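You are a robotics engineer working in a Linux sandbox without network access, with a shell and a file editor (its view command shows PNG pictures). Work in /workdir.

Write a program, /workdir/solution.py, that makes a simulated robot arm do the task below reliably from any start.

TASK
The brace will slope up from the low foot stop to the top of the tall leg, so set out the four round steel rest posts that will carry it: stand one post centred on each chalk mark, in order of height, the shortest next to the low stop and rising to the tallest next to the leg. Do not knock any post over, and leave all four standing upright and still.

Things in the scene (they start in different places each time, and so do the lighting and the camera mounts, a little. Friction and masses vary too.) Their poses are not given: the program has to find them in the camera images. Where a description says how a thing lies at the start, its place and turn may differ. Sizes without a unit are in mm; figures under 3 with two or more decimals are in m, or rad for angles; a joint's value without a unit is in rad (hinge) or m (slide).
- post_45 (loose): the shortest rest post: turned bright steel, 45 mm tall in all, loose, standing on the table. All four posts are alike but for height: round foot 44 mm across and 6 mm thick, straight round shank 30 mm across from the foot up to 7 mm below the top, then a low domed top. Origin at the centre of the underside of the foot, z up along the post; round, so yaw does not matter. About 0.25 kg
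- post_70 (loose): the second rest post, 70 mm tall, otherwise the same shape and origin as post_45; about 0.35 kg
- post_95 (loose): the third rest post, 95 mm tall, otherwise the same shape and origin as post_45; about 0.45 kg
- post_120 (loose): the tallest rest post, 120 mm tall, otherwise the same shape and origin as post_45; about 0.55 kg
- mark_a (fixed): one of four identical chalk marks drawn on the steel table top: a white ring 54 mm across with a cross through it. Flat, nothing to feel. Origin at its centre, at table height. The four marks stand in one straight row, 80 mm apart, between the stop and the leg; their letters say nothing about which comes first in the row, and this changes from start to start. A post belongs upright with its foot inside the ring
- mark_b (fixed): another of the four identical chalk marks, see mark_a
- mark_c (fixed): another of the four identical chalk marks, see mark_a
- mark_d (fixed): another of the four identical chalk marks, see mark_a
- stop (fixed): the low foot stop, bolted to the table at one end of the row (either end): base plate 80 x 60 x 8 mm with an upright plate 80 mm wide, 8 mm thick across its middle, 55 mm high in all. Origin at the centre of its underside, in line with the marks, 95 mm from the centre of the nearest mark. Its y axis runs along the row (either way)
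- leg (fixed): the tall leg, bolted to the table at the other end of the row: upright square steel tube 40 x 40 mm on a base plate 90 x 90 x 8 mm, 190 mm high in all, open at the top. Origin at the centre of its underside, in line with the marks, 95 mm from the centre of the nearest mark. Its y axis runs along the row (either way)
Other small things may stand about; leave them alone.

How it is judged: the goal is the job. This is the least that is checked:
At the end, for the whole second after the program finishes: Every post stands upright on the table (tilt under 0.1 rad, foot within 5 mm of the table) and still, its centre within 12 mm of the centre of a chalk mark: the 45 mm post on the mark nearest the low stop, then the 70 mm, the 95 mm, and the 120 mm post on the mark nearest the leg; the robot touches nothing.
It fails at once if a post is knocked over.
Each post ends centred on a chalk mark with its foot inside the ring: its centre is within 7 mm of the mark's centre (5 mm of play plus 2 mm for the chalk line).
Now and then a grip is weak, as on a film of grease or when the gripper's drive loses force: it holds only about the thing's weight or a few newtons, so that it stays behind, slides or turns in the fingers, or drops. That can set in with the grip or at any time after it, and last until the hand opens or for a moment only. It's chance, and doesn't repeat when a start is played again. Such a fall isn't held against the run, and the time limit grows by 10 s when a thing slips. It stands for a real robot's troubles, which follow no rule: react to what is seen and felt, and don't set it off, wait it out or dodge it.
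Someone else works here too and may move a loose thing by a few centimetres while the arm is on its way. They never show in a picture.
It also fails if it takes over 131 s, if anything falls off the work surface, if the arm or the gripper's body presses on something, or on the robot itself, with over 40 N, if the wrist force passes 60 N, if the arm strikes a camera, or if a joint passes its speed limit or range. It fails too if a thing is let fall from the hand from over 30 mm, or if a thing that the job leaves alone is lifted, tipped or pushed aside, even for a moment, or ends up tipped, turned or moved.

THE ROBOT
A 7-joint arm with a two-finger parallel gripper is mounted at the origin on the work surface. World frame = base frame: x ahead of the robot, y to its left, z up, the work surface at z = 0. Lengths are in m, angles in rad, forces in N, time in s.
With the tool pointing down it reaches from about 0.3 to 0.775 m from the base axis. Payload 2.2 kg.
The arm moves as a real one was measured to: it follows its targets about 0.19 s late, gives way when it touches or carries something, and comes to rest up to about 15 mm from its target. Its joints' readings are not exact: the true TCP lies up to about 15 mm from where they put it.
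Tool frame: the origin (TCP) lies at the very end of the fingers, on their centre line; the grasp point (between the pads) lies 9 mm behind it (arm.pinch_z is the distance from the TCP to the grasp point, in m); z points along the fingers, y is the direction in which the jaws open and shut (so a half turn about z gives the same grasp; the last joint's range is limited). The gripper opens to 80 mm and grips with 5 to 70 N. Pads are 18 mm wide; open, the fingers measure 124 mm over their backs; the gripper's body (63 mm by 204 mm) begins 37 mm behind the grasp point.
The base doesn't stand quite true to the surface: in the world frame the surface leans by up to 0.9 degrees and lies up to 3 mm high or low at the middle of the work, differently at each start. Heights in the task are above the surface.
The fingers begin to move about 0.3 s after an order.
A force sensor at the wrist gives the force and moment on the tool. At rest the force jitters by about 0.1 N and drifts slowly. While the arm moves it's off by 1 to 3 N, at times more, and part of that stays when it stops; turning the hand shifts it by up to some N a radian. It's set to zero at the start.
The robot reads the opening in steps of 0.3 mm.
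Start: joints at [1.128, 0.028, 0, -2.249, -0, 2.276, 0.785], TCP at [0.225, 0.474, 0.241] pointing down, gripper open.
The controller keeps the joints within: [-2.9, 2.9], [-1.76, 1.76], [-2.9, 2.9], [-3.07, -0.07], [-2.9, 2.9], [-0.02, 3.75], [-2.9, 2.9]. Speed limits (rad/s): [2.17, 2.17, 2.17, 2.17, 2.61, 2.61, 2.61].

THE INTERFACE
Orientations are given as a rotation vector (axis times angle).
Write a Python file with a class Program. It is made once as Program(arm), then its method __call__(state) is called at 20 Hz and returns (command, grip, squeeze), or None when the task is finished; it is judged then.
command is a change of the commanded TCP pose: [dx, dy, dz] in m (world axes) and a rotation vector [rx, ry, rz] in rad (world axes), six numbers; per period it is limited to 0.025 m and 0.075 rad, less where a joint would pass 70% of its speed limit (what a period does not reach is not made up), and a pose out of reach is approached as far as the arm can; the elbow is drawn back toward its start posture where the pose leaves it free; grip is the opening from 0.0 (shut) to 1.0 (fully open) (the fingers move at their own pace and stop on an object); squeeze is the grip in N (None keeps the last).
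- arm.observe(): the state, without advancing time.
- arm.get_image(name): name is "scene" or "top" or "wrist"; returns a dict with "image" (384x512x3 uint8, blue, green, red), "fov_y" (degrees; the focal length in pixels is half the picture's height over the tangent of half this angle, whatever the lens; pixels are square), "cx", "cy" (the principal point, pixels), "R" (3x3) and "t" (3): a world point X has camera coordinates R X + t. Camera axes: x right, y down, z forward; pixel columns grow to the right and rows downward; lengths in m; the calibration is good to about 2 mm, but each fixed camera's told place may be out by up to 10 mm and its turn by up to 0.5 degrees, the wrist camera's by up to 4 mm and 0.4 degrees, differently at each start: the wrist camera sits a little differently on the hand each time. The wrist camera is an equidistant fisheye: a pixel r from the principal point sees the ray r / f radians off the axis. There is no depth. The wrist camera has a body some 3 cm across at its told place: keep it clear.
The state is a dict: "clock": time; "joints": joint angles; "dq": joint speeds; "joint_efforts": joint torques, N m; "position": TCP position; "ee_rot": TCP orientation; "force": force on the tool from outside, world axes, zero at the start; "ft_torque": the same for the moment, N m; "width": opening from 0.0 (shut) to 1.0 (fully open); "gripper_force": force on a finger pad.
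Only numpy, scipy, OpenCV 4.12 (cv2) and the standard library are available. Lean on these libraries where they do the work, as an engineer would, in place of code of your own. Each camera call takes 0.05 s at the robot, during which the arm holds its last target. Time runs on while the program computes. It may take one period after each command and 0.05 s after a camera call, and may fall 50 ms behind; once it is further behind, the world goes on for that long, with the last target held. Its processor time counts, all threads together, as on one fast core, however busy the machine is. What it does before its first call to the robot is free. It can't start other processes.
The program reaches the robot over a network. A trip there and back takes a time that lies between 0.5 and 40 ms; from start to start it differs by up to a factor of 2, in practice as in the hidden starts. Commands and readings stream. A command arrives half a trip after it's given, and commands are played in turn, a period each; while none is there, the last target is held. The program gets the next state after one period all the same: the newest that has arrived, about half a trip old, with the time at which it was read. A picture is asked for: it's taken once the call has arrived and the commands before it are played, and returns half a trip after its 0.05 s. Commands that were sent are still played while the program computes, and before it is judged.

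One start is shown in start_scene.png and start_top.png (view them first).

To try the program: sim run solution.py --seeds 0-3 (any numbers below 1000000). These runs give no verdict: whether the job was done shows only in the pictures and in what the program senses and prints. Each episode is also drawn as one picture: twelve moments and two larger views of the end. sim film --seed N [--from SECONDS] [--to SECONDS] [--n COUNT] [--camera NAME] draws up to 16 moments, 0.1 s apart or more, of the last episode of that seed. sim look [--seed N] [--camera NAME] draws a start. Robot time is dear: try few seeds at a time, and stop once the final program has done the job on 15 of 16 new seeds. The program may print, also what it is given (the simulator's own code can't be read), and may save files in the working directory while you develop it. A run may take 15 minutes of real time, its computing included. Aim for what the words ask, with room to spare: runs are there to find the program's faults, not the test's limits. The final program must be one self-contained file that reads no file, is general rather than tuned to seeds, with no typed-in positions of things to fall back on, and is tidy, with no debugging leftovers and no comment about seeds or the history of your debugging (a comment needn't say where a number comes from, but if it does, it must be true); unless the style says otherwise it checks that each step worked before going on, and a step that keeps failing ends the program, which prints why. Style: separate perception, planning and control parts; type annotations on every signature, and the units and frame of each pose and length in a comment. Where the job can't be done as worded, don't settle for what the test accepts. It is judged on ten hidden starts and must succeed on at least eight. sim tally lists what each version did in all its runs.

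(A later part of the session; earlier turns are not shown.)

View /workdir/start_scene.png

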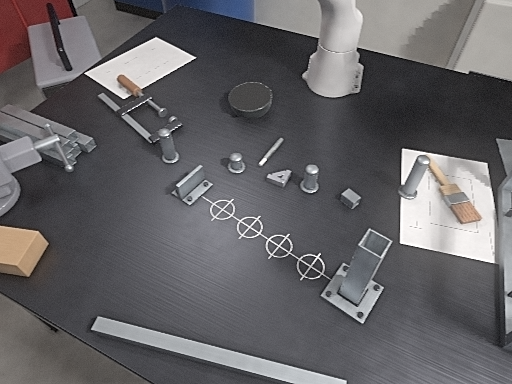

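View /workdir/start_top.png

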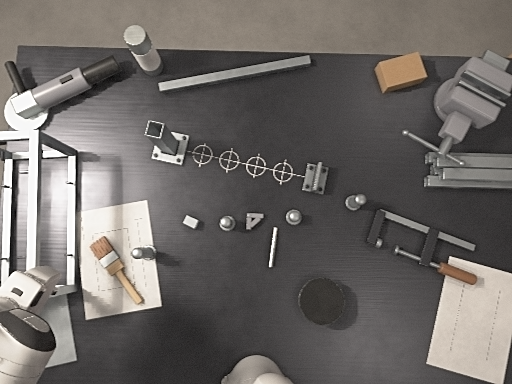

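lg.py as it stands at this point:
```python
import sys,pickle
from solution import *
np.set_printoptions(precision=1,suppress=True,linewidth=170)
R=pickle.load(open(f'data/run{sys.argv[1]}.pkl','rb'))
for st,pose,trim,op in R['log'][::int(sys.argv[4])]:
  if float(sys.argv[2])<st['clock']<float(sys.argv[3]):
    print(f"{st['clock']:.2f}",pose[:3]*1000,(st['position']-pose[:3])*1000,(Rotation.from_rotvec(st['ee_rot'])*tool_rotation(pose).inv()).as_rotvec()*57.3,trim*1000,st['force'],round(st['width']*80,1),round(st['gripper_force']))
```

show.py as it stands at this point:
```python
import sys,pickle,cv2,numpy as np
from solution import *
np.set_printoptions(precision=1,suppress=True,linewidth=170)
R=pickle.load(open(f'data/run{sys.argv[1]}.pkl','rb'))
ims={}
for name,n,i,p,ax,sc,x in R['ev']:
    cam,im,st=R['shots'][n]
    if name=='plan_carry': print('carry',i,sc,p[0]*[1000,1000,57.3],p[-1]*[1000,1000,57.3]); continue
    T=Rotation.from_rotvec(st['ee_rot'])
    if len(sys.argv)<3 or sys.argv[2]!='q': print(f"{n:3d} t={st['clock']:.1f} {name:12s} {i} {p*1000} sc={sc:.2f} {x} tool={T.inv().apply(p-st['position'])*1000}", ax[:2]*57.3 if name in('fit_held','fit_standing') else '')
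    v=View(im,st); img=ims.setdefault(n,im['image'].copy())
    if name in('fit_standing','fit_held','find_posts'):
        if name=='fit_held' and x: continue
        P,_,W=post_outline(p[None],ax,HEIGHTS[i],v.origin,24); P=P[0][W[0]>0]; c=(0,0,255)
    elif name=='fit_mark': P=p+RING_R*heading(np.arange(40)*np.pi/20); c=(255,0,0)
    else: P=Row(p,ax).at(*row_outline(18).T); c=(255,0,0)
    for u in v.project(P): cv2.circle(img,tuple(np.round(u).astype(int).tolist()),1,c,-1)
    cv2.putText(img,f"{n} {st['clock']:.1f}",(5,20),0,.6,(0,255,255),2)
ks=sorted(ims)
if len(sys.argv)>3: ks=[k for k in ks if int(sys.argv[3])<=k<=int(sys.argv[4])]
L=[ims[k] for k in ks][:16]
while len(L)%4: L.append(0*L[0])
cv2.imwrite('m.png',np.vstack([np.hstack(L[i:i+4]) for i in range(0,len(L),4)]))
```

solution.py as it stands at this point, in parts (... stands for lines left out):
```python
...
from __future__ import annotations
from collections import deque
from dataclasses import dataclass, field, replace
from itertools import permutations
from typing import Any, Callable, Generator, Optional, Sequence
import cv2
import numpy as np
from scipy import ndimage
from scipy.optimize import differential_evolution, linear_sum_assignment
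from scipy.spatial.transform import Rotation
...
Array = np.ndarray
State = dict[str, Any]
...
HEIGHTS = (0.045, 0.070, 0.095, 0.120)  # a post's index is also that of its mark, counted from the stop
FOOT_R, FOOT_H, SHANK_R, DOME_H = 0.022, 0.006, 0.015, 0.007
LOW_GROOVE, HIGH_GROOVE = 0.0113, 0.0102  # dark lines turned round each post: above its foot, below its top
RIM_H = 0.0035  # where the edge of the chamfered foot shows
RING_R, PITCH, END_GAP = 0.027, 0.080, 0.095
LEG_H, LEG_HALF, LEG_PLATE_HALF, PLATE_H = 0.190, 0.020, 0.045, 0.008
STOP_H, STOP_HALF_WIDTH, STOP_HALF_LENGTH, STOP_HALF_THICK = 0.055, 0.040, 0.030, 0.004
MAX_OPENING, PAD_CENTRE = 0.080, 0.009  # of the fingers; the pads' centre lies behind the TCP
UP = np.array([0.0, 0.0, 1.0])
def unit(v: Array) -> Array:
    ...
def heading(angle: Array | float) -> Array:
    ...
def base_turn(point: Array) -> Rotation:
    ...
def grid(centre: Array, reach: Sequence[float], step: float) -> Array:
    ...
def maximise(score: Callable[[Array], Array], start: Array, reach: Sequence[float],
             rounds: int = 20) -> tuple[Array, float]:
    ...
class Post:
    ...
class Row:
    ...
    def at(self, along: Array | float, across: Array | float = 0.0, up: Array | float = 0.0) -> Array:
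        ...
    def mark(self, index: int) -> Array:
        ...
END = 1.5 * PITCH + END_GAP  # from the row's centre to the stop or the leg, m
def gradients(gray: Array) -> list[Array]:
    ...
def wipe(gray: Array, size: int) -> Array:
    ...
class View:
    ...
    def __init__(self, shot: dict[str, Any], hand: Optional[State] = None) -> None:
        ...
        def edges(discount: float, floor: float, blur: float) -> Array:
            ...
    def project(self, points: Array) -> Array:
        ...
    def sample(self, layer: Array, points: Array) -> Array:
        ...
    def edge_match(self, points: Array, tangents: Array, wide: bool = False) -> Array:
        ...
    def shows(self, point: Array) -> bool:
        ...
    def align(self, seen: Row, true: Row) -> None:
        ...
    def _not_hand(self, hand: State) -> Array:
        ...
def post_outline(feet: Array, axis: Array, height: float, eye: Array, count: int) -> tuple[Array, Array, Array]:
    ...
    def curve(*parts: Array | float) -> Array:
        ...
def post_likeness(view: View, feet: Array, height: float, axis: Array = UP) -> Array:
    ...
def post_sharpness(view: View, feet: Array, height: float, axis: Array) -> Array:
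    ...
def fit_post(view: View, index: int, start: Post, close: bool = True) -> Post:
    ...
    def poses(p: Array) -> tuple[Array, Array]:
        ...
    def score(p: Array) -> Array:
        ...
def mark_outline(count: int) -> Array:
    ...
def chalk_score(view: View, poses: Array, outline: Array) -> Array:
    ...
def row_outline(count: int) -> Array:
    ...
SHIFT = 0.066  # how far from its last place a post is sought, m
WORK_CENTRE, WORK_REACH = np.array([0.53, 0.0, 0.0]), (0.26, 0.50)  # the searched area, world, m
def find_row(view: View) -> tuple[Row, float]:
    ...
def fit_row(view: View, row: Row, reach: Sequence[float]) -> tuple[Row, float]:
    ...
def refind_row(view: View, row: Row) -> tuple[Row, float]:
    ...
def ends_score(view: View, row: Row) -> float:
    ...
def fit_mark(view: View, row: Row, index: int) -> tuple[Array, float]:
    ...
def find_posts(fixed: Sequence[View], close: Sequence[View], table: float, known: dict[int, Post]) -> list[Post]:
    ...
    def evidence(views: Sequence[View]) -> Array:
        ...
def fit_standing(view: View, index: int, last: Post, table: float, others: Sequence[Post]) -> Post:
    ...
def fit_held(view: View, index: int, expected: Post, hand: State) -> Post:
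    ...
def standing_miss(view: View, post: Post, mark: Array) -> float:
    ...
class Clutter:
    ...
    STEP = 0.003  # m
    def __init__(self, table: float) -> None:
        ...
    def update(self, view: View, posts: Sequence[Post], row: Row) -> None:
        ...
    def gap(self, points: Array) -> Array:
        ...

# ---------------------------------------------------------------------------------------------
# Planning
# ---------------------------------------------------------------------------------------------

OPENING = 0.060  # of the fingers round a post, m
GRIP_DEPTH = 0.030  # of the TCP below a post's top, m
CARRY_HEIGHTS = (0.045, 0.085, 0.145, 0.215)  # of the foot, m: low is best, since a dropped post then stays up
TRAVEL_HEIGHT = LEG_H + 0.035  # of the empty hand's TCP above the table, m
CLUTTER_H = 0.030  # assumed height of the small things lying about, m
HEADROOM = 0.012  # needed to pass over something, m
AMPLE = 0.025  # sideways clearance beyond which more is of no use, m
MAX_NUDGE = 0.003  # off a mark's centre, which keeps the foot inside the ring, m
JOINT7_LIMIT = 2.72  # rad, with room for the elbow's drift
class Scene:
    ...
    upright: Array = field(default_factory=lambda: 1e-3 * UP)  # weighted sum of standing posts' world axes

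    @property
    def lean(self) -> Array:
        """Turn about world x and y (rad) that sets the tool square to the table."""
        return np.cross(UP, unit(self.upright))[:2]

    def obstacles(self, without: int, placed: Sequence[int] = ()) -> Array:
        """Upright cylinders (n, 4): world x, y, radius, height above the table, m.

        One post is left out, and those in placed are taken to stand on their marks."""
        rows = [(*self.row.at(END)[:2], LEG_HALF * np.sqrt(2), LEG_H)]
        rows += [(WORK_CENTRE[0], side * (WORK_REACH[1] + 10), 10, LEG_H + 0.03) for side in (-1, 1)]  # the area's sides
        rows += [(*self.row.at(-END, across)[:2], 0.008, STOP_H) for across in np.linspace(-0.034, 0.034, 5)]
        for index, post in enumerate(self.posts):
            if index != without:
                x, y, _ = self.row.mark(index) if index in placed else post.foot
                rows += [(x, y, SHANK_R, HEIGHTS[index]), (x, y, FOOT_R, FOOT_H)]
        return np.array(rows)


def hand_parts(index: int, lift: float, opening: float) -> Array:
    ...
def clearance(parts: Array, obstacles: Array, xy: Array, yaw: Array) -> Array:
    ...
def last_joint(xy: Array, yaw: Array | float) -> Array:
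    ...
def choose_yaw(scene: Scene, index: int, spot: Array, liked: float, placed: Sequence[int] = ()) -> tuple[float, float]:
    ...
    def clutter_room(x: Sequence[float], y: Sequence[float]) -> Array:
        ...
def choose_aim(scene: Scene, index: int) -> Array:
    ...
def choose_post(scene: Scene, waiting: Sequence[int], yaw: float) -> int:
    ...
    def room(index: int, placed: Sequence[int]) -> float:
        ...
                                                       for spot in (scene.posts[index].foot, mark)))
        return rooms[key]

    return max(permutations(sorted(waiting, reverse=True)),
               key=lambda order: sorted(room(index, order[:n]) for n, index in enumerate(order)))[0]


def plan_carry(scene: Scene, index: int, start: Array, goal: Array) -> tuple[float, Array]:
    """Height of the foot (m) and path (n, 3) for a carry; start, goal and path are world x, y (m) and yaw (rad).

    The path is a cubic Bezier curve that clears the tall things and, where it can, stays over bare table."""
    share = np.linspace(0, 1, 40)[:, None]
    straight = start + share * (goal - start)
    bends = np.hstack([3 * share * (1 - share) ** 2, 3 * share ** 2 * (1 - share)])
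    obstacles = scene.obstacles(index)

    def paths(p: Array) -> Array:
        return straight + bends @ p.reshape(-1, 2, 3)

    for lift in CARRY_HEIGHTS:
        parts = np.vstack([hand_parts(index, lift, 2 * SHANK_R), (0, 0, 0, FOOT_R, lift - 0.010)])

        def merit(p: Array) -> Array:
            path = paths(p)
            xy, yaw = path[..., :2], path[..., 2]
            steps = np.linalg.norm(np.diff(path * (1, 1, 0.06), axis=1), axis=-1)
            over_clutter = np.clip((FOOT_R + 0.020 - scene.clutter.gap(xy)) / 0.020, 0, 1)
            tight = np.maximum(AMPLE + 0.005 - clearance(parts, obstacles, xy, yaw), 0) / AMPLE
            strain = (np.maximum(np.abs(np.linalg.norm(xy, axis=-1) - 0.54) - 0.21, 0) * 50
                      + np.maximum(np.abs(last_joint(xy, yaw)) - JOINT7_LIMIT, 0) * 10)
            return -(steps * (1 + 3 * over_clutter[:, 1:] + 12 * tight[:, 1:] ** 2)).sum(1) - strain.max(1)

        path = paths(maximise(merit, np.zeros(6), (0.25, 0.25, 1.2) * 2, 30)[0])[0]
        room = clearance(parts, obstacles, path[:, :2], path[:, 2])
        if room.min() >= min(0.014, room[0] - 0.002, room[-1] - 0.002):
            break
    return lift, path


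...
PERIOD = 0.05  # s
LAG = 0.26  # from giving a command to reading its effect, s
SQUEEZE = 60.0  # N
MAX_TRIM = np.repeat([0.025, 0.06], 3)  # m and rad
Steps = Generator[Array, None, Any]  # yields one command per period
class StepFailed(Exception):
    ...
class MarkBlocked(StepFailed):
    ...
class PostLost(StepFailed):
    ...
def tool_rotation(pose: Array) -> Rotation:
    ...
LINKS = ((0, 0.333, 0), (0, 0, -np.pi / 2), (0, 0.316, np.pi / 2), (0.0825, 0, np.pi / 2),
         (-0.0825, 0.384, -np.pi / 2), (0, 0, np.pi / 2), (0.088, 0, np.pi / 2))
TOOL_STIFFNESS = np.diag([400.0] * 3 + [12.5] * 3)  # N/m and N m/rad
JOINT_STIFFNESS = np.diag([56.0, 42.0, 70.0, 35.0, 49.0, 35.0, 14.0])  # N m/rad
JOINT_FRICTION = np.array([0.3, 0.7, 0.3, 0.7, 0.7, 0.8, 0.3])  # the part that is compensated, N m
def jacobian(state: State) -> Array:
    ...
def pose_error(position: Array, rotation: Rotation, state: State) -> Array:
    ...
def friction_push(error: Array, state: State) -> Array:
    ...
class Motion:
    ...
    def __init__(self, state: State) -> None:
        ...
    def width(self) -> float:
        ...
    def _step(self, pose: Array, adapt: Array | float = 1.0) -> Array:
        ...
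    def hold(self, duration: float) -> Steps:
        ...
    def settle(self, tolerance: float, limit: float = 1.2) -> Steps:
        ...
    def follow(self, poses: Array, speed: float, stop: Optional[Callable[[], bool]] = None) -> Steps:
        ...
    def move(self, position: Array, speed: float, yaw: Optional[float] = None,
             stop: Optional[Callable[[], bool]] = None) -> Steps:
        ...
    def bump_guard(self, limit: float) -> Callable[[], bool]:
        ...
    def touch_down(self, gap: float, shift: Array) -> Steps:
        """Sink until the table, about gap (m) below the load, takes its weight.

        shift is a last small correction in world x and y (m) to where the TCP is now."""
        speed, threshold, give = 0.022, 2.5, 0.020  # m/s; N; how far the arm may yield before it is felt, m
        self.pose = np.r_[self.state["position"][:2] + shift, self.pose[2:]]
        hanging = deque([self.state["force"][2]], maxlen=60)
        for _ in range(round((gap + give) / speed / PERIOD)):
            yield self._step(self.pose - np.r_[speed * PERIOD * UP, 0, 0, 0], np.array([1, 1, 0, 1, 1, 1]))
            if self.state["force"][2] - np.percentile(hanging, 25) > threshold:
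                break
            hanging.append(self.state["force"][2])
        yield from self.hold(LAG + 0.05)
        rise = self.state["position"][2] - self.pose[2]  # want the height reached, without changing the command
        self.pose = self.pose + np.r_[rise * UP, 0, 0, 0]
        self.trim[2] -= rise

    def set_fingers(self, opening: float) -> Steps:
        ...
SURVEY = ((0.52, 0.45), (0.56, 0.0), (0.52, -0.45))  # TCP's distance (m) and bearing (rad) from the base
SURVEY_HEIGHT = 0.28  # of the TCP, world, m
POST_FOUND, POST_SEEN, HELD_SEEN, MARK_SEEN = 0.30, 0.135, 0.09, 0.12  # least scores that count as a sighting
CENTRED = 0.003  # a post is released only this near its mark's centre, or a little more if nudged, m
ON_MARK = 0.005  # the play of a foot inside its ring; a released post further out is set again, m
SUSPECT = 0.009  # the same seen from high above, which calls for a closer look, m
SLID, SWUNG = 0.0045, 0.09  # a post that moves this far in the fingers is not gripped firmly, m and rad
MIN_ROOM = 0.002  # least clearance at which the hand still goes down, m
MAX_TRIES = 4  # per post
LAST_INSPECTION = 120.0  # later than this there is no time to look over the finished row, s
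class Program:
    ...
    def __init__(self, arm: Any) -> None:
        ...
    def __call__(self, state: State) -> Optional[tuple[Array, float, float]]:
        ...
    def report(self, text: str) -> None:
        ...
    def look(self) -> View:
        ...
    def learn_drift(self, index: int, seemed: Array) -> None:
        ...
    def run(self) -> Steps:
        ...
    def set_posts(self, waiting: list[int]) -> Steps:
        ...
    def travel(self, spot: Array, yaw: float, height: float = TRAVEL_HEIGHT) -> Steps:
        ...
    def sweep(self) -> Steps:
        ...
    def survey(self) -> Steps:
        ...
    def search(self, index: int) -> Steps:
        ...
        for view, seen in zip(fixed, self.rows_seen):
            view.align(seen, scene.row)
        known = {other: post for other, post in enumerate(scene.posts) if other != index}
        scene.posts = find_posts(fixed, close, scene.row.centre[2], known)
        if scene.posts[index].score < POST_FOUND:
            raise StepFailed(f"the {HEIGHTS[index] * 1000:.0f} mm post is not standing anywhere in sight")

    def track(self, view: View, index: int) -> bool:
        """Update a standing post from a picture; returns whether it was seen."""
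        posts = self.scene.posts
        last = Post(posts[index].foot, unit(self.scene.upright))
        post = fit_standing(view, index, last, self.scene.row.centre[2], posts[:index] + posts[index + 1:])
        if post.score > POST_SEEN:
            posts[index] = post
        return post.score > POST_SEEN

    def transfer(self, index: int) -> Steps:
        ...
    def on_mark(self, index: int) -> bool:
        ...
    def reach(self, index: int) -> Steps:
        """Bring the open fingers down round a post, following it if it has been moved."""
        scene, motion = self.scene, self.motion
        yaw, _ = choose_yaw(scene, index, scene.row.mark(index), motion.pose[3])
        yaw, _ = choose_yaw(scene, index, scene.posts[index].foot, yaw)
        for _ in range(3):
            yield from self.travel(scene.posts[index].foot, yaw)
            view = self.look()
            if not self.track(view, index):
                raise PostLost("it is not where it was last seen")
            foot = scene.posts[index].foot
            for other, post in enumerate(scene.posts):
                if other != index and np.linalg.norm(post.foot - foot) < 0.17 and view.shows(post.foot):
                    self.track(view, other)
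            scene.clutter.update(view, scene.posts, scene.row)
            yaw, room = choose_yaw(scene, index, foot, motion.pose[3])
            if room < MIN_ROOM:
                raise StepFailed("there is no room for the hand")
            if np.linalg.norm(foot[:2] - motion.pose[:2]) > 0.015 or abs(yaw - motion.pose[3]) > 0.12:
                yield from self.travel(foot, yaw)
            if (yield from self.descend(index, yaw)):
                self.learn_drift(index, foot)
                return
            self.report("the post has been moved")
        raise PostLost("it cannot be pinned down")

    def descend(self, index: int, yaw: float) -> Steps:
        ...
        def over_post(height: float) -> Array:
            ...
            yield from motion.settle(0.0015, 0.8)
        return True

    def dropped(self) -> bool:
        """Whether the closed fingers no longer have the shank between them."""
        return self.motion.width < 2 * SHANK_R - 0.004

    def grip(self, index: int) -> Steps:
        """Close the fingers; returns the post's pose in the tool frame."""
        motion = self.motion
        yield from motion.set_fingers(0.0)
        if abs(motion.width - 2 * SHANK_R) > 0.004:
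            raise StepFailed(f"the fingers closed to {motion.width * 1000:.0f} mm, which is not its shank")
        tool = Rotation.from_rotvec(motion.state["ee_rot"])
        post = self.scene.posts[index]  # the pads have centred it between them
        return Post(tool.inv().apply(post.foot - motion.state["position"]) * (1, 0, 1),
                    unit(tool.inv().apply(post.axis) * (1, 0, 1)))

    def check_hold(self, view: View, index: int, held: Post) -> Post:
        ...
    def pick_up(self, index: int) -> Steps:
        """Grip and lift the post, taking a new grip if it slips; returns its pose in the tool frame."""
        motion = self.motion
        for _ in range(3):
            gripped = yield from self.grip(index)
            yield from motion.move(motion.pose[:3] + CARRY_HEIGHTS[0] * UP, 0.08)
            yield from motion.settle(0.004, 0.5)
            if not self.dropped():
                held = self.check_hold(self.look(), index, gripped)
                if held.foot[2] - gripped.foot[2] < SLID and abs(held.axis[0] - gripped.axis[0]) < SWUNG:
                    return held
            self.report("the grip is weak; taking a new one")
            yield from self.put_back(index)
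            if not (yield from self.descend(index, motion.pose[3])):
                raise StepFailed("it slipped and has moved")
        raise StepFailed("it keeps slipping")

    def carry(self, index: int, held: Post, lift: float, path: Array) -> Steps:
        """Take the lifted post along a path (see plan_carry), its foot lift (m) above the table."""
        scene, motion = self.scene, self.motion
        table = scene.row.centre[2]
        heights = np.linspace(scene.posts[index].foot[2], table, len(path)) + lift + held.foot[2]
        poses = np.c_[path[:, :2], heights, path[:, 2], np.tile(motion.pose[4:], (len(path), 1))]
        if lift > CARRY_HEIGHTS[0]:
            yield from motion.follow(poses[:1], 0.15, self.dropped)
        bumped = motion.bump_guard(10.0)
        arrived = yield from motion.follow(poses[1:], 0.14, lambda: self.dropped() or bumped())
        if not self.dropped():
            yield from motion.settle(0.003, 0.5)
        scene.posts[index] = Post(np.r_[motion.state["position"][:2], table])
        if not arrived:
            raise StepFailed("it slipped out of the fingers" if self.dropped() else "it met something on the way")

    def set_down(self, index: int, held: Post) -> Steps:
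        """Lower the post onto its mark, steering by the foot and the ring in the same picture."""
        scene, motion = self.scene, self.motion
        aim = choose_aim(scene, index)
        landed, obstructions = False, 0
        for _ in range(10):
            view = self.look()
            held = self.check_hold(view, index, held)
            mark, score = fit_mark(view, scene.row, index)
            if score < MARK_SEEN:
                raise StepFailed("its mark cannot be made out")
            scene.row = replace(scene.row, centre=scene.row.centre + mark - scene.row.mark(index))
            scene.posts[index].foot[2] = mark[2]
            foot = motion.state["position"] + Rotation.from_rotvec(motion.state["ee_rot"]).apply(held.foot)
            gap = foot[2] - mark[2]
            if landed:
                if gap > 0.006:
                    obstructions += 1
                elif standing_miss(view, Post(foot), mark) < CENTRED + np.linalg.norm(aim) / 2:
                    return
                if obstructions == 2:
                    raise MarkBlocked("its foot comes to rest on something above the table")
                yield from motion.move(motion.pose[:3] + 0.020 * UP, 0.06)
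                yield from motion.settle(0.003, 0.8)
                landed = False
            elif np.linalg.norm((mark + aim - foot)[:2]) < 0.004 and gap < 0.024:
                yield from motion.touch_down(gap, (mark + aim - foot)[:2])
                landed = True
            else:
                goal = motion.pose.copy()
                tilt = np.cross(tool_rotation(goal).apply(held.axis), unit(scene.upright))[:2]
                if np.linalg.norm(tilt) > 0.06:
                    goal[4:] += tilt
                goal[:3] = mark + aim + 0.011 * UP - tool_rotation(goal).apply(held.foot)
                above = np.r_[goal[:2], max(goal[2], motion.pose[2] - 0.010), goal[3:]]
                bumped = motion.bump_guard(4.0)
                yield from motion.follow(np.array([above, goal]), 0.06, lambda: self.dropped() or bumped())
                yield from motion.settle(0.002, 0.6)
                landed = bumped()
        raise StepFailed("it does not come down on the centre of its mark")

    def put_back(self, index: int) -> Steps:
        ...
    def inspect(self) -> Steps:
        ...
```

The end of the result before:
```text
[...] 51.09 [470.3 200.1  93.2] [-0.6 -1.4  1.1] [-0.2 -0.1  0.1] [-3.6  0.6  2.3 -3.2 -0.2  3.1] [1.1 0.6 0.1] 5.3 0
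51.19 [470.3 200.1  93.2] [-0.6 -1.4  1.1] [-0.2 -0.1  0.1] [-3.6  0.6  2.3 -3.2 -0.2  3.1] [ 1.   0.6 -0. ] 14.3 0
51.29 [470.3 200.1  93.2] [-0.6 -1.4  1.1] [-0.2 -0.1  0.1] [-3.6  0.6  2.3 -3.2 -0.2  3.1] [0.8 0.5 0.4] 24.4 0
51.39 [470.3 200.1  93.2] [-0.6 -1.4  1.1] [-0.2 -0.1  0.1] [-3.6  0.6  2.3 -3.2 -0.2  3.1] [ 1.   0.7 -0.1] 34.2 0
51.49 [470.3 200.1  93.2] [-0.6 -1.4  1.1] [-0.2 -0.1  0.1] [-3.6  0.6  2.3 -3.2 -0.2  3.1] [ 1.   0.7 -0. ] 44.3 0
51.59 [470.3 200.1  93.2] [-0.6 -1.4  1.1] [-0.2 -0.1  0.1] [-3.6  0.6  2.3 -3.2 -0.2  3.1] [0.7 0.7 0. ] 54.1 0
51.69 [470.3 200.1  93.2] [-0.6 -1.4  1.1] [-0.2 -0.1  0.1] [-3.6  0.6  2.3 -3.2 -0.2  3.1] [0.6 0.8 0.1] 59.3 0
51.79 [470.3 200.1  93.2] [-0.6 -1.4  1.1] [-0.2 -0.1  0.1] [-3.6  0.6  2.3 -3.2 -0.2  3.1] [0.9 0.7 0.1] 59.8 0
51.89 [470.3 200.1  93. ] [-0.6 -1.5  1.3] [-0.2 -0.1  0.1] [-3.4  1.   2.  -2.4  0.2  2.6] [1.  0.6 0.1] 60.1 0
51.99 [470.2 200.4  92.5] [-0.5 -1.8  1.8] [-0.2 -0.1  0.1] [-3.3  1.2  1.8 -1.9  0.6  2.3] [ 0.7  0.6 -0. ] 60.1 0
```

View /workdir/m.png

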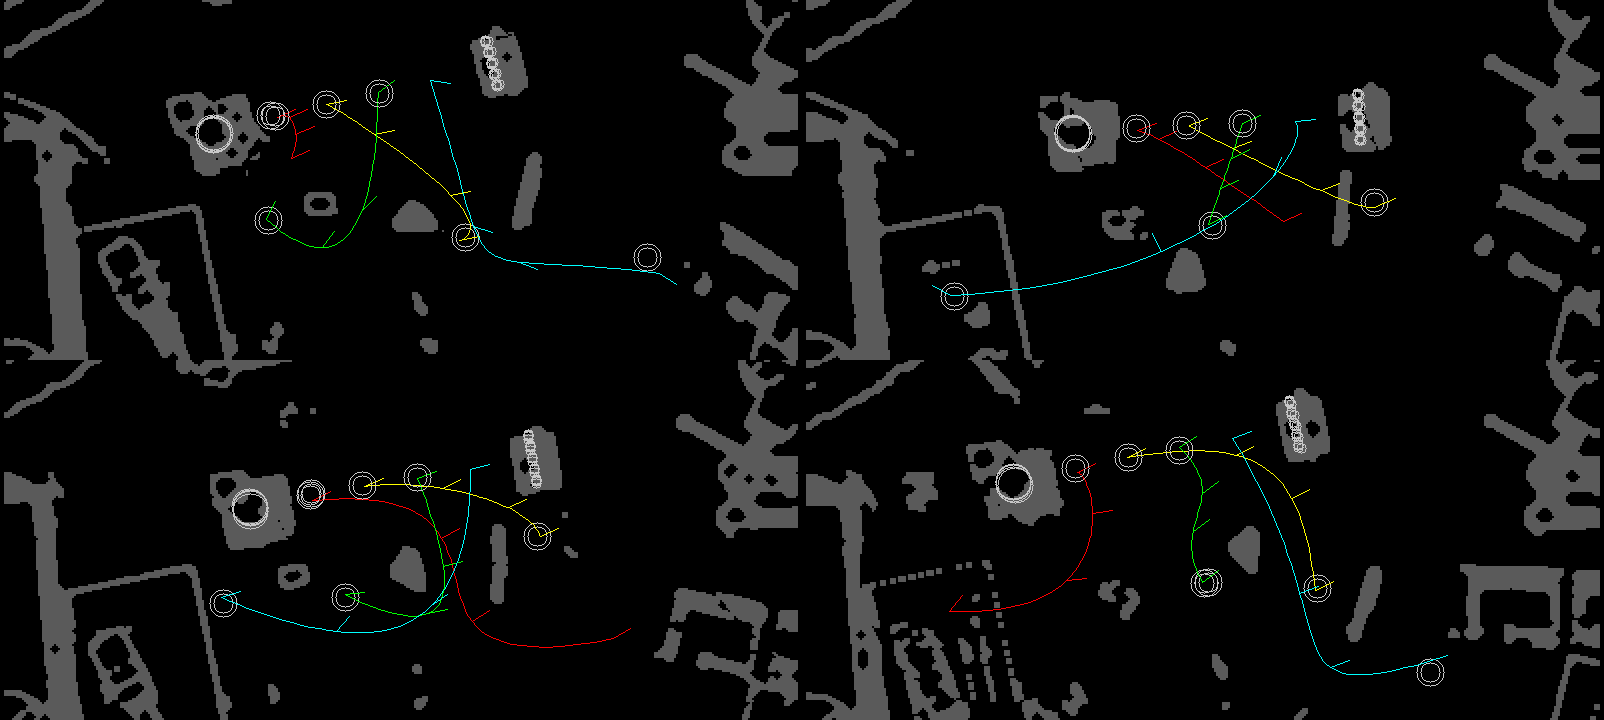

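```bash
cd /workdir; cat > drop.txt <<'E'

_Q=Program
class Program(_Q):
    done=set()
    def carry(s,index,held,lift,path):
        g=super().carry(index,held,lift,path)
        for n,c in enumerate(g):
            if n==22 and index not in s.done:
                s.done.add(index); s.report('TEST DROP'); s.until=s.motion.state['clock']+.35
            yield c
    until=0
    def __call__(s,st):
        r=super().__call__(st)
        if r is not None and st['clock']<s.until: return r[0],.42,5.
        return r
E
cat solution.py wrap.txt drop.txt > dbg.py; sim run dbg.py --seeds 15 > out.txt; cat out.txt;  awk '/^seed [0-9]+:/{s=$2; gsub(":","",s)} /REC/{print "mv "$2" data/run"s".pkl"}' out.txt | sh
```

```text
seed 15: ran (36.78 s, 6.16 s of it while the program computed)
  peaks (forces smoothed over 0.04 s; joint_speed as a share of its limit): {'wrist_N': 5.47, 'joint_speed': 0.3}
  printed:
    REC data/r_1799223715_18565.pkl
      18.4 s  TEST DROP
      19.3 s  the 120 mm post: it slipped out of the fingers
      22.5 s  the 120 mm post: it is not where it was last seen
      32.4 s  giving up: the 120 mm post is not standing anywhere in sight
seed 15 drawn, picture: /workdir/pics/film_40_15.png
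1 run
```

```bash
cd /workdir; sim film --seed 15 --from 18.4 --to 20.0 --n 16 --camera wrist; python3 lg.py 15 18.2 19.8 1
```

```text
picture: /workdir/pics/part_0_15.png
18.24 [ 368.7 -210.   136.5] [  3.8 -35.4  -3. ] [0.5 0.6 0.5] [-1.4 -0.  10.6 -9.9 -9.  -6.9] [ 0.5 -1.3 -5.1] 28.9 60
18.29 [ 368.8 -203.   136.5] [  2.9 -35.1  -2.6] [0.4 0.6 0.5] [ -1.5  -0.   10.7 -10.1  -9.5  -6.9] [-0.2 -0.1 -4.8] 28.9 60
18.34 [ 369.  -196.   136.6] [  1.9 -34.9  -2.2] [0.4 0.6 0.4] [ -1.5  -0.   10.8 -10.4  -9.9  -6.9] [-0.  -0.7 -4.5] 28.9 60
18.39 [ 369.5 -189.   136.6] [  0.7 -34.8  -1.9] [0.4 0.6 0.4] [ -1.6  -0.   10.8 -10.7 -10.3  -7. ] [ 0.2 -1.1 -4.7] 28.9 60
18.44 [ 370.1 -182.   136.7] [ -0.5 -34.9  -1.7] [0.3 0.6 0.4] [ -1.6  -0.   10.9 -10.8 -10.7  -7. ] [ 0.2 -1.3 -4.8] 28.9 60
18.49 [ 371.2 -175.1  136.8] [ -2.1 -34.9  -1.4] [0.3 0.6 0.4] [ -1.6  -0.   10.9 -11.  -11.   -7. ] [ 0.2 -0.4 -4.9] 29.7 5
18.54 [ 372.3 -168.2  136.8] [ -3.5 -34.9  -1.2] [0.2 0.6 0.4] [ -1.6  -0.   10.9 -11.1 -11.4  -7. ] [ 0.3 -0.8 -5.1] 29.7 5
18.59 [ 373.9 -161.4  136.9] [ -5.3 -34.9  -1. ] [0.1 0.6 0.3] [ -1.6  -0.   10.9 -11.2 -11.7  -7. ] [-0.9 -0.4 -5.2] 29.7 5
18.64 [ 375.6 -154.7  137. ] [ -6.9 -34.8  -0.8] [0.1 0.6 0.3] [ -1.6   0.   11.  -11.2 -12.1  -7. ] [-0.2 -0.3 -4.5] 29.7 5
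18.69 [ 377.9 -148.1  137.1] [ -8.9 -34.4  -0.7] [-0.   0.6  0.3] [ -1.5   0.   11.  -11.2 -12.4  -7. ] [ 0.1 -1.  -4.2] 29.7 5
18.74 [ 380.4 -141.6  137.2] [-10.8 -34.1  -0.5] [-0.1  0.6  0.3] [ -1.5   0.   11.  -11.1 -12.8  -7.1] [-0.1 -0.7 -4.3] 29.7 5
18.79 [ 383.7 -135.4  137.3] [-12.9 -33.5  -0.1] [-0.2  0.5  0.3] [ -1.4   0.1  11.  -11.  -13.1  -7.1] [-0.8 -0.4 -0.4] 30.7 0
18.84 [ 387.2 -129.4  137.4] [-14.2 -33.1   1.4] [-0.3  0.3  0.3] [ -1.4   0.1  10.9 -10.8 -13.3  -7.2] [-0.5 -0.1  0.3] 32.7 0
18.89 [ 391.2 -123.6  137.5] [-15.5 -32.5   3.2] [-0.4  0.1  0.3] [ -1.4   0.2  10.7 -10.5 -13.3  -7.2] [-1.1  0.7  0.3] 33.2 0
18.94 [ 395.8 -118.4  137.6] [-17.2 -31.4   5.1] [-0.6 -0.1  0.2] [ -1.4   0.2  10.5 -10.1 -13.2  -7.3] [-0.7 -0.8  0.5] 33.4 0
18.99 [ 400.7 -113.5  137.7] [-19.1 -30.    6.5] [-0.7 -0.3  0.2] [ -1.5   0.3  10.3  -9.7 -13.   -7.4] [-0.8 -1.4  0.6] 33.4 0
19.04 [ 406.1 -109.   137.8] [-21.8 -28.2   7.1] [-0.7 -0.4  0.1] [ -1.5   0.3  10.   -9.3 -12.7  -7.4] [-0.3 -0.9  0.3] 33.7 0
19.09 [ 411.9 -105.1  137.9] [-25.  -25.9   7.2] [-0.7 -0.4  0.1] [ -1.5   0.4   9.7  -8.8 -12.4  -7.5] [ 0.1 -0.5 -0.7] 33.7 0
19.14 [ 417.9 -101.5  138. ] [-28.1 -23.6   7.7] [-0.8 -0.5  0. ] [ -1.4   0.5   9.4  -8.3 -12.1  -7.6] [-0.5 -0.5 -0.2] 33.7 0
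19.19 [424.1 -98.4 138.1] [-30.8 -21.5   8.4] [-0.8 -0.7 -0. ] [ -1.3   0.5   9.1  -7.7 -11.6  -7.6] [-0.8 -0.5  0.3] 32.4 0
19.24 [430.6 -95.6 138.2] [-32.9 -19.3   9.2] [-0.9 -0.8 -0.1] [ -1.2   0.6   8.6  -7.  -10.9  -7.7] [-0.8 -0.9  0.1] 28.9 0
19.29 [430.6 -95.6 138.2] [-27.8 -14.8  10.1] [-0.9 -1.  -0.1] [ -1.2   0.6   8.6  -7.  -10.9  -7.7] [-0.9 -0.3  0.5] 24.4 0
19.34 [430.6 -95.6 138.2] [-22.4 -10.7  10.9] [-0.9 -1.2 -0.1] [ -1.2   0.6   8.6  -7.  -10.9  -7.7] [-0.4 -0.1  0.4] 19.6 0
19.39 [430.6 -95.6 138.2] [-16.8  -6.8  11.5] [-0.8 -1.2 -0.1] [ -1.2   0.6   8.6  -7.  -10.9  -7.7] [ 0.3 -0.   0.5] 14.6 0
19.44 [430.6 -95.6 138.2] [-11.3  -3.5  11.8] [-0.7 -1.2 -0.1] [ -1.2   0.6   8.6  -7.  -10.9  -7.7] [ 0.2 -0.   0.6] 9.8 0
19.49 [430.6 -95.6 138.2] [-6.9 -1.1 11.6] [-0.5 -1.2 -0.1] [ -1.2   0.6   8.6  -7.  -10.9  -7.7] [ 1.4 -0.1  0.3] 4.8 0
19.54 [430.6 -95.6 138.2] [-3.7  0.3 11.1] [-0.4 -1.1 -0. ] [ -1.2   0.6   8.6  -7.  -10.9  -7.7] [0.8 0.1 0.3] 1.8 0
19.59 [430.6 -95.6 138.2] [-1.7  1.  10.2] [-0.4 -1.1 -0. ] [ -1.2   0.6   8.6  -7.  -10.9  -7.7] [ 0.1 -0.4 -0. ] 0.5 0
19.64 [430.6 -95.6 138.2] [-0.6  1.3  9.3] [-0.3 -1.  -0.1] [ -1.2   0.6   8.6  -7.  -10.9  -7.7] [ 0.2 -0.6  0.2] 1.5 0
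19.69 [430.6 -95.6 138.2] [-0.1  1.2  8.4] [-0.2 -0.9 -0.1] [ -1.2   0.6   8.6  -7.  -10.9  -7.7] [ 0.3 -0.6  0.1] 5.3 0
19.74 [430.6 -95.6 138.2] [0.  1.  7.8] [-0.2 -0.9 -0.1] [ -1.2   0.6   8.6  -7.  -10.9  -7.7] [ 0.  -0.7  0.2] 9.6 0
19.79 [430.6 -95.6 138.2] [-0.   0.8  7.3] [-0.2 -0.8 -0.1] [ -1.2   0.6   8.6  -7.  -10.9  -7.7] [-0.2 -0.8  0.2] 14.3 0
```

View /workdir/pics/part_0_15.png

```bash
cd /workdir; python3 show.py 15 v 8 20 | tail -12 | cut -c1-120
```

View /workdir/m.png

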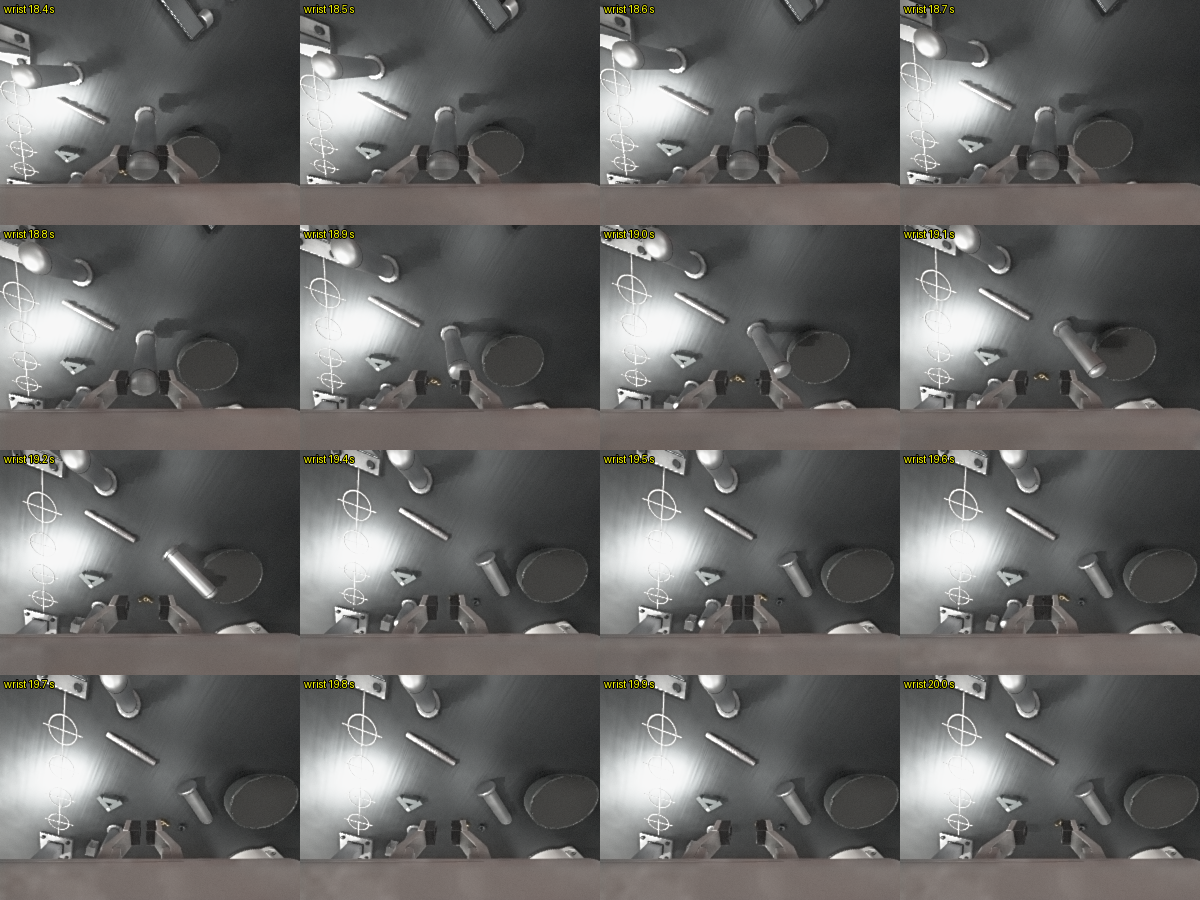

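```text
  4 t=6.6 find_posts   2 [ 534.  -212.     5.7] sc=0.55 None tool=[ 55.2 -37.3 275.3] 
  4 t=6.6 find_posts   3 [ 386.  -320.     5.7] sc=0.55 None tool=[-30.9 124.4 275.2] 
  5 t=11.0 fit_standing 3 [ 379.2 -323.2    5.7] sc=0.24 None tool=[ -0.8   7.2 225.1] [ 1.7 -1.7]
  6 t=12.8 fit_standing 3 [ 381.5 -319.9    1.3] sc=0.28 None tool=[-10.2   0.5 138.1] [ 0.4 -0.6]
  7 t=14.7 fit_standing 3 [ 382.2 -318.5   -0.3] sc=0.30 None tool=[ 0.3 -2.7 90.2] [ 0. -0.]
carry 3 0.045 [ 382.1 -320.8  -57.8] [589.6 131.5 -64.3]
  8 t=17.2 fit_held     3 [ 385.5 -317.6   45.3] sc=0.23 None tool=[-0.7 -3.8 91.1] [-0.2  0.4]
  9 t=22.5 fit_standing 3 [ 469.  -170.9    5.8] sc=0.06 None tool=[ 81.5 -47.1 224. ] [ 1.8 -1.9]
 14 t=32.4 find_posts   0 [434.5 264.4   5.7] sc=0.47 None tool=[-239.1 -421.4  281.9] 
 14 t=32.4 find_posts   1 [444.3  81.3   5.7] sc=0.54 None tool=[-150.6 -260.9  279.5] 
 14 t=32.4 find_posts   2 [ 535.3 -206.5    5.7] sc=0.55 None tool=[ 56.7 -41.4 275.2] 
 14 t=32.4 find_posts   3 [ 514.  -168.     5.7] sc=0.15 None tool=[ 20.8 -66.8 275.8]
```

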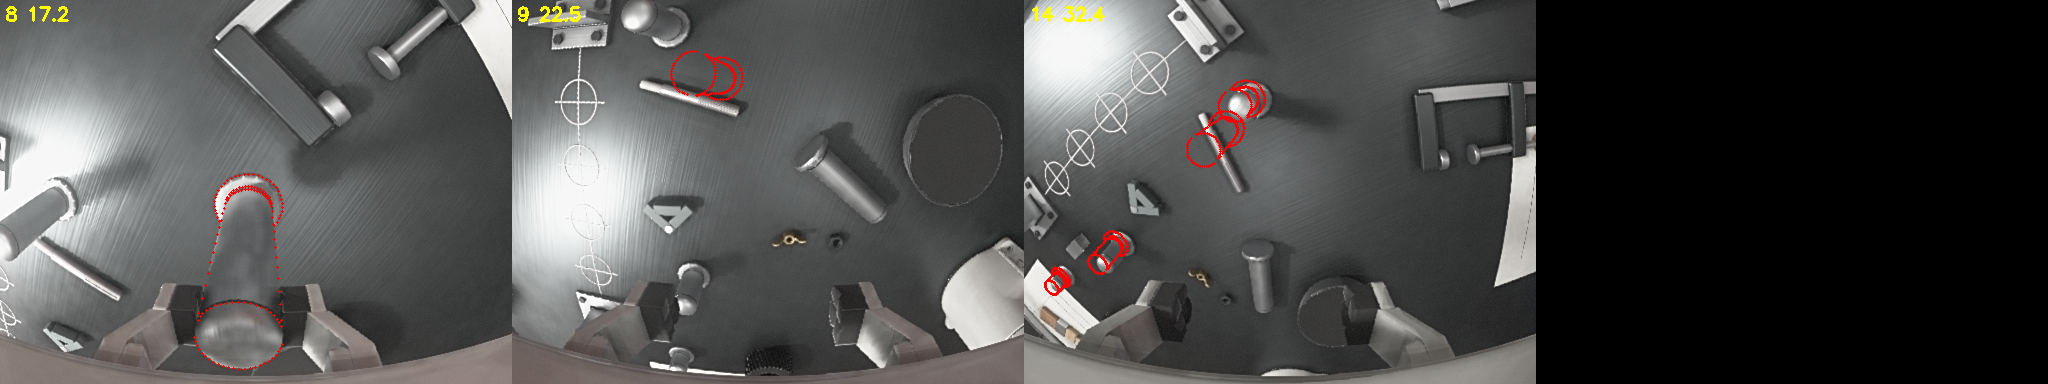

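```bash
cd /workdir; python3 - <<'E'
exec(open('ed.py').read())
rep("CARRY_HEIGHTS = (0.045, 0.085, 0.145, 0.215)  # of the foot, m: low is best, since a dropped post then stays up",
"""# Heights of a carried foot, m. The lower, the likelier a dropped post stays up, as long as it falls clear of
# the fingertips; the lowest is for routes over bare table only.
CARRY_HEIGHTS = (0.037, 0.048, 0.085, 0.145, 0.215)
CARRY_SPEEDS = (0.16, 0.14, 0.12, 0.10)  # per post, m/s: the taller, the more easily it tips if dropped
STRAY = 0.020  # extra berth given to a loose post, which may have been moved since it was seen, m""")
rep("def obstacles(self, without: int, placed: Sequence[int] = ()) -> Array:","def obstacles(self, without: int, placed: Sequence[int] = (), berth: float = 0.0) -> Array:")
rep('''        One post is left out, and those in placed are taken to stand on their marks."""''','''        One post is left out, those in placed are taken to stand on their marks, and those
        that are away from their marks are widened by berth, m."""''')
rep('''                rows += [(x, y, SHANK_R, HEIGHTS[index]),''','''                away = np.linalg.norm(post.foot - self.row.mark(index)) > RING_R
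                rows += [(x, y, SHANK_R + berth * away, HEIGHTS[index]),''')
rep('''    obstacles = scene.obstacles(index)

    def paths''','''    obstacles, widened = scene.obstacles(index), scene.obstacles(index, berth=STRAY)

    def paths''')
rep("AMPLE + 0.005 - clearance(parts, obstacles, xy, yaw), 0)","AMPLE + 0.005 - clearance(parts, widened, xy, yaw), 0)")
rep("- 0.54) - 0.21, 0)","- 0.55) - 0.20, 0)")
rep('''        if room.min() >= min(0.014, room[0] - 0.002, room[-1] - 0.002):
''','''        bare = scene.clutter.gap(path).min() > FOOT_R - 0.004
        if room.min() >= min(0.014, room[0] - 0.002, room[-1] - 0.002) and (bare or lift > CARRY_HEIGHTS[0]):
''')
rep('''def plan_carry(''','''def can_put_down(scene: Scene, index: int, pose: Array) -> bool:
    """Whether a carried post could be lowered and released below a TCP pose (world x, y, z in m, yaw in rad)."""
    parts = np.vstack([hand_parts(index, 0.0, OPENING), (0, 0, 0, FOOT_R, 0)])
    room = clearance(parts, scene.obstacles(index), pose[:2], np.array(pose[3]))
    return bool(room > 0.012 and scene.clutter.gap(pose[None])[0] > FOOT_R + 0.008)


def plan_carry(''')
rep('''    def grip(self''','''    def weak(self) -> bool:
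        """Whether the pads press much less than they are told to."""
        return self.motion.state["gripper_force"] < SQUEEZE / 2

    def grip(self''')
rep('''            if not self.dropped():
                held = self.check_hold(self.look()''','''            if not self.dropped() and not self.weak():
                held = self.check_hold(self.look()''')
cut("        bumped = motion.bump_guard(10.0)","    def set_down",'''        bumped = motion.bump_guard(10.0)
        arrived = yield from motion.follow(poses[1:], CARRY_SPEEDS[index], lambda: (
            self.dropped() or bumped() or (self.weak() and can_put_down(scene, index, motion.pose))))
        trouble = "the grip gave way" if self.weak() or self.dropped() else "it met something on the way"
        scene.posts[index] = Post(np.r_[motion.state["position"][:2], table])
        yield from motion.settle(0.003, 0.5)
        if not self.dropped():
            scene.posts[index] = Post(np.r_[motion.state["position"][:2], table])
        if not arrived:
            raise StepFailed(trouble)

''')
rep('''            if self.state["force"][2] - np.percentile(hanging, 25) > threshold:''','''            if self.state["force"][2] - np.percentile(hanging, 25) > threshold or self.width < SHANK_R:''')
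rep("Sink until the table, about gap (m) below the load, takes its weight.","Sink until the table, about gap (m) below the load, takes its weight, or the load is lost.")
rep('''    def track(self, view: View, index: int) -> bool:
        """Update a standing post from a picture; returns whether it was seen."""''','''    def track(self, view: View, index: int, least: float = POST_SEEN) -> bool:
        """Update a standing post from a picture; returns whether it was seen with more than the least score."""''')
rep('''        if post.score > POST_SEEN:
            posts[index] = post
        return post.score > POST_SEEN''','''        if post.score > least:
            posts[index] = post
        return post.score > least''')
rep('''                if other != index and np.linalg.norm(post.foot - foot) < 0.17 and view.shows(post.foot):
                    self.track(view, other)''','''                if (other != index and np.linalg.norm(post.foot - foot) < 0.25
                        and view.shows(post.foot) and view.shows(post.foot + HEIGHTS[other] * UP)):
                    self.track(view, other, 1.25 * POST_SEEN)''')
save()
E
python3 - <<'E'
import pickle,cv2,glob,numpy as np
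L=[]
for f in glob.glob('data/run1[2-6].pkl')+glob.glob('data/old[4-6].pkl'):
    R=pickle.load(open(f,'rb'))
    for e in R['ev']:
        if e[0]=='fit_mark' and R['shots'][e[1]][2]['position'][2]<.2: L.append((e[5],f,e[1],R['shots'][e[1]][1]['image']))
L.sort(key=lambda x:x[0]); print([(round(a,2),b,c) for a,b,c,d in L[:12]])
cv2.imwrite('m.png',np.vstack([np.hstack([l[3][100:,100:412] for l in L[i:i+6]]) for i in (0,6)]))
E
```

View /workdir/m.png

```text
[(0.15, 'data/run13.pkl', 37), (0.18, 'data/old4.pkl', 32), (0.19, 'data/run13.pkl', 36), (0.21, 'data/run12.pkl', 49), (0.21, 'data/run13.pkl', 38), (0.21, 'data/run14.pkl', 35), (0.21, 'data/old5.pkl', 32), (0.22, 'data/run14.pkl', 34), (0.23, 'data/old4.pkl', 31), (0.23, 'data/old4.pkl', 54), (0.24, 'data/run14.pkl', 36), (0.24, 'data/run12.pkl', 53)]
```

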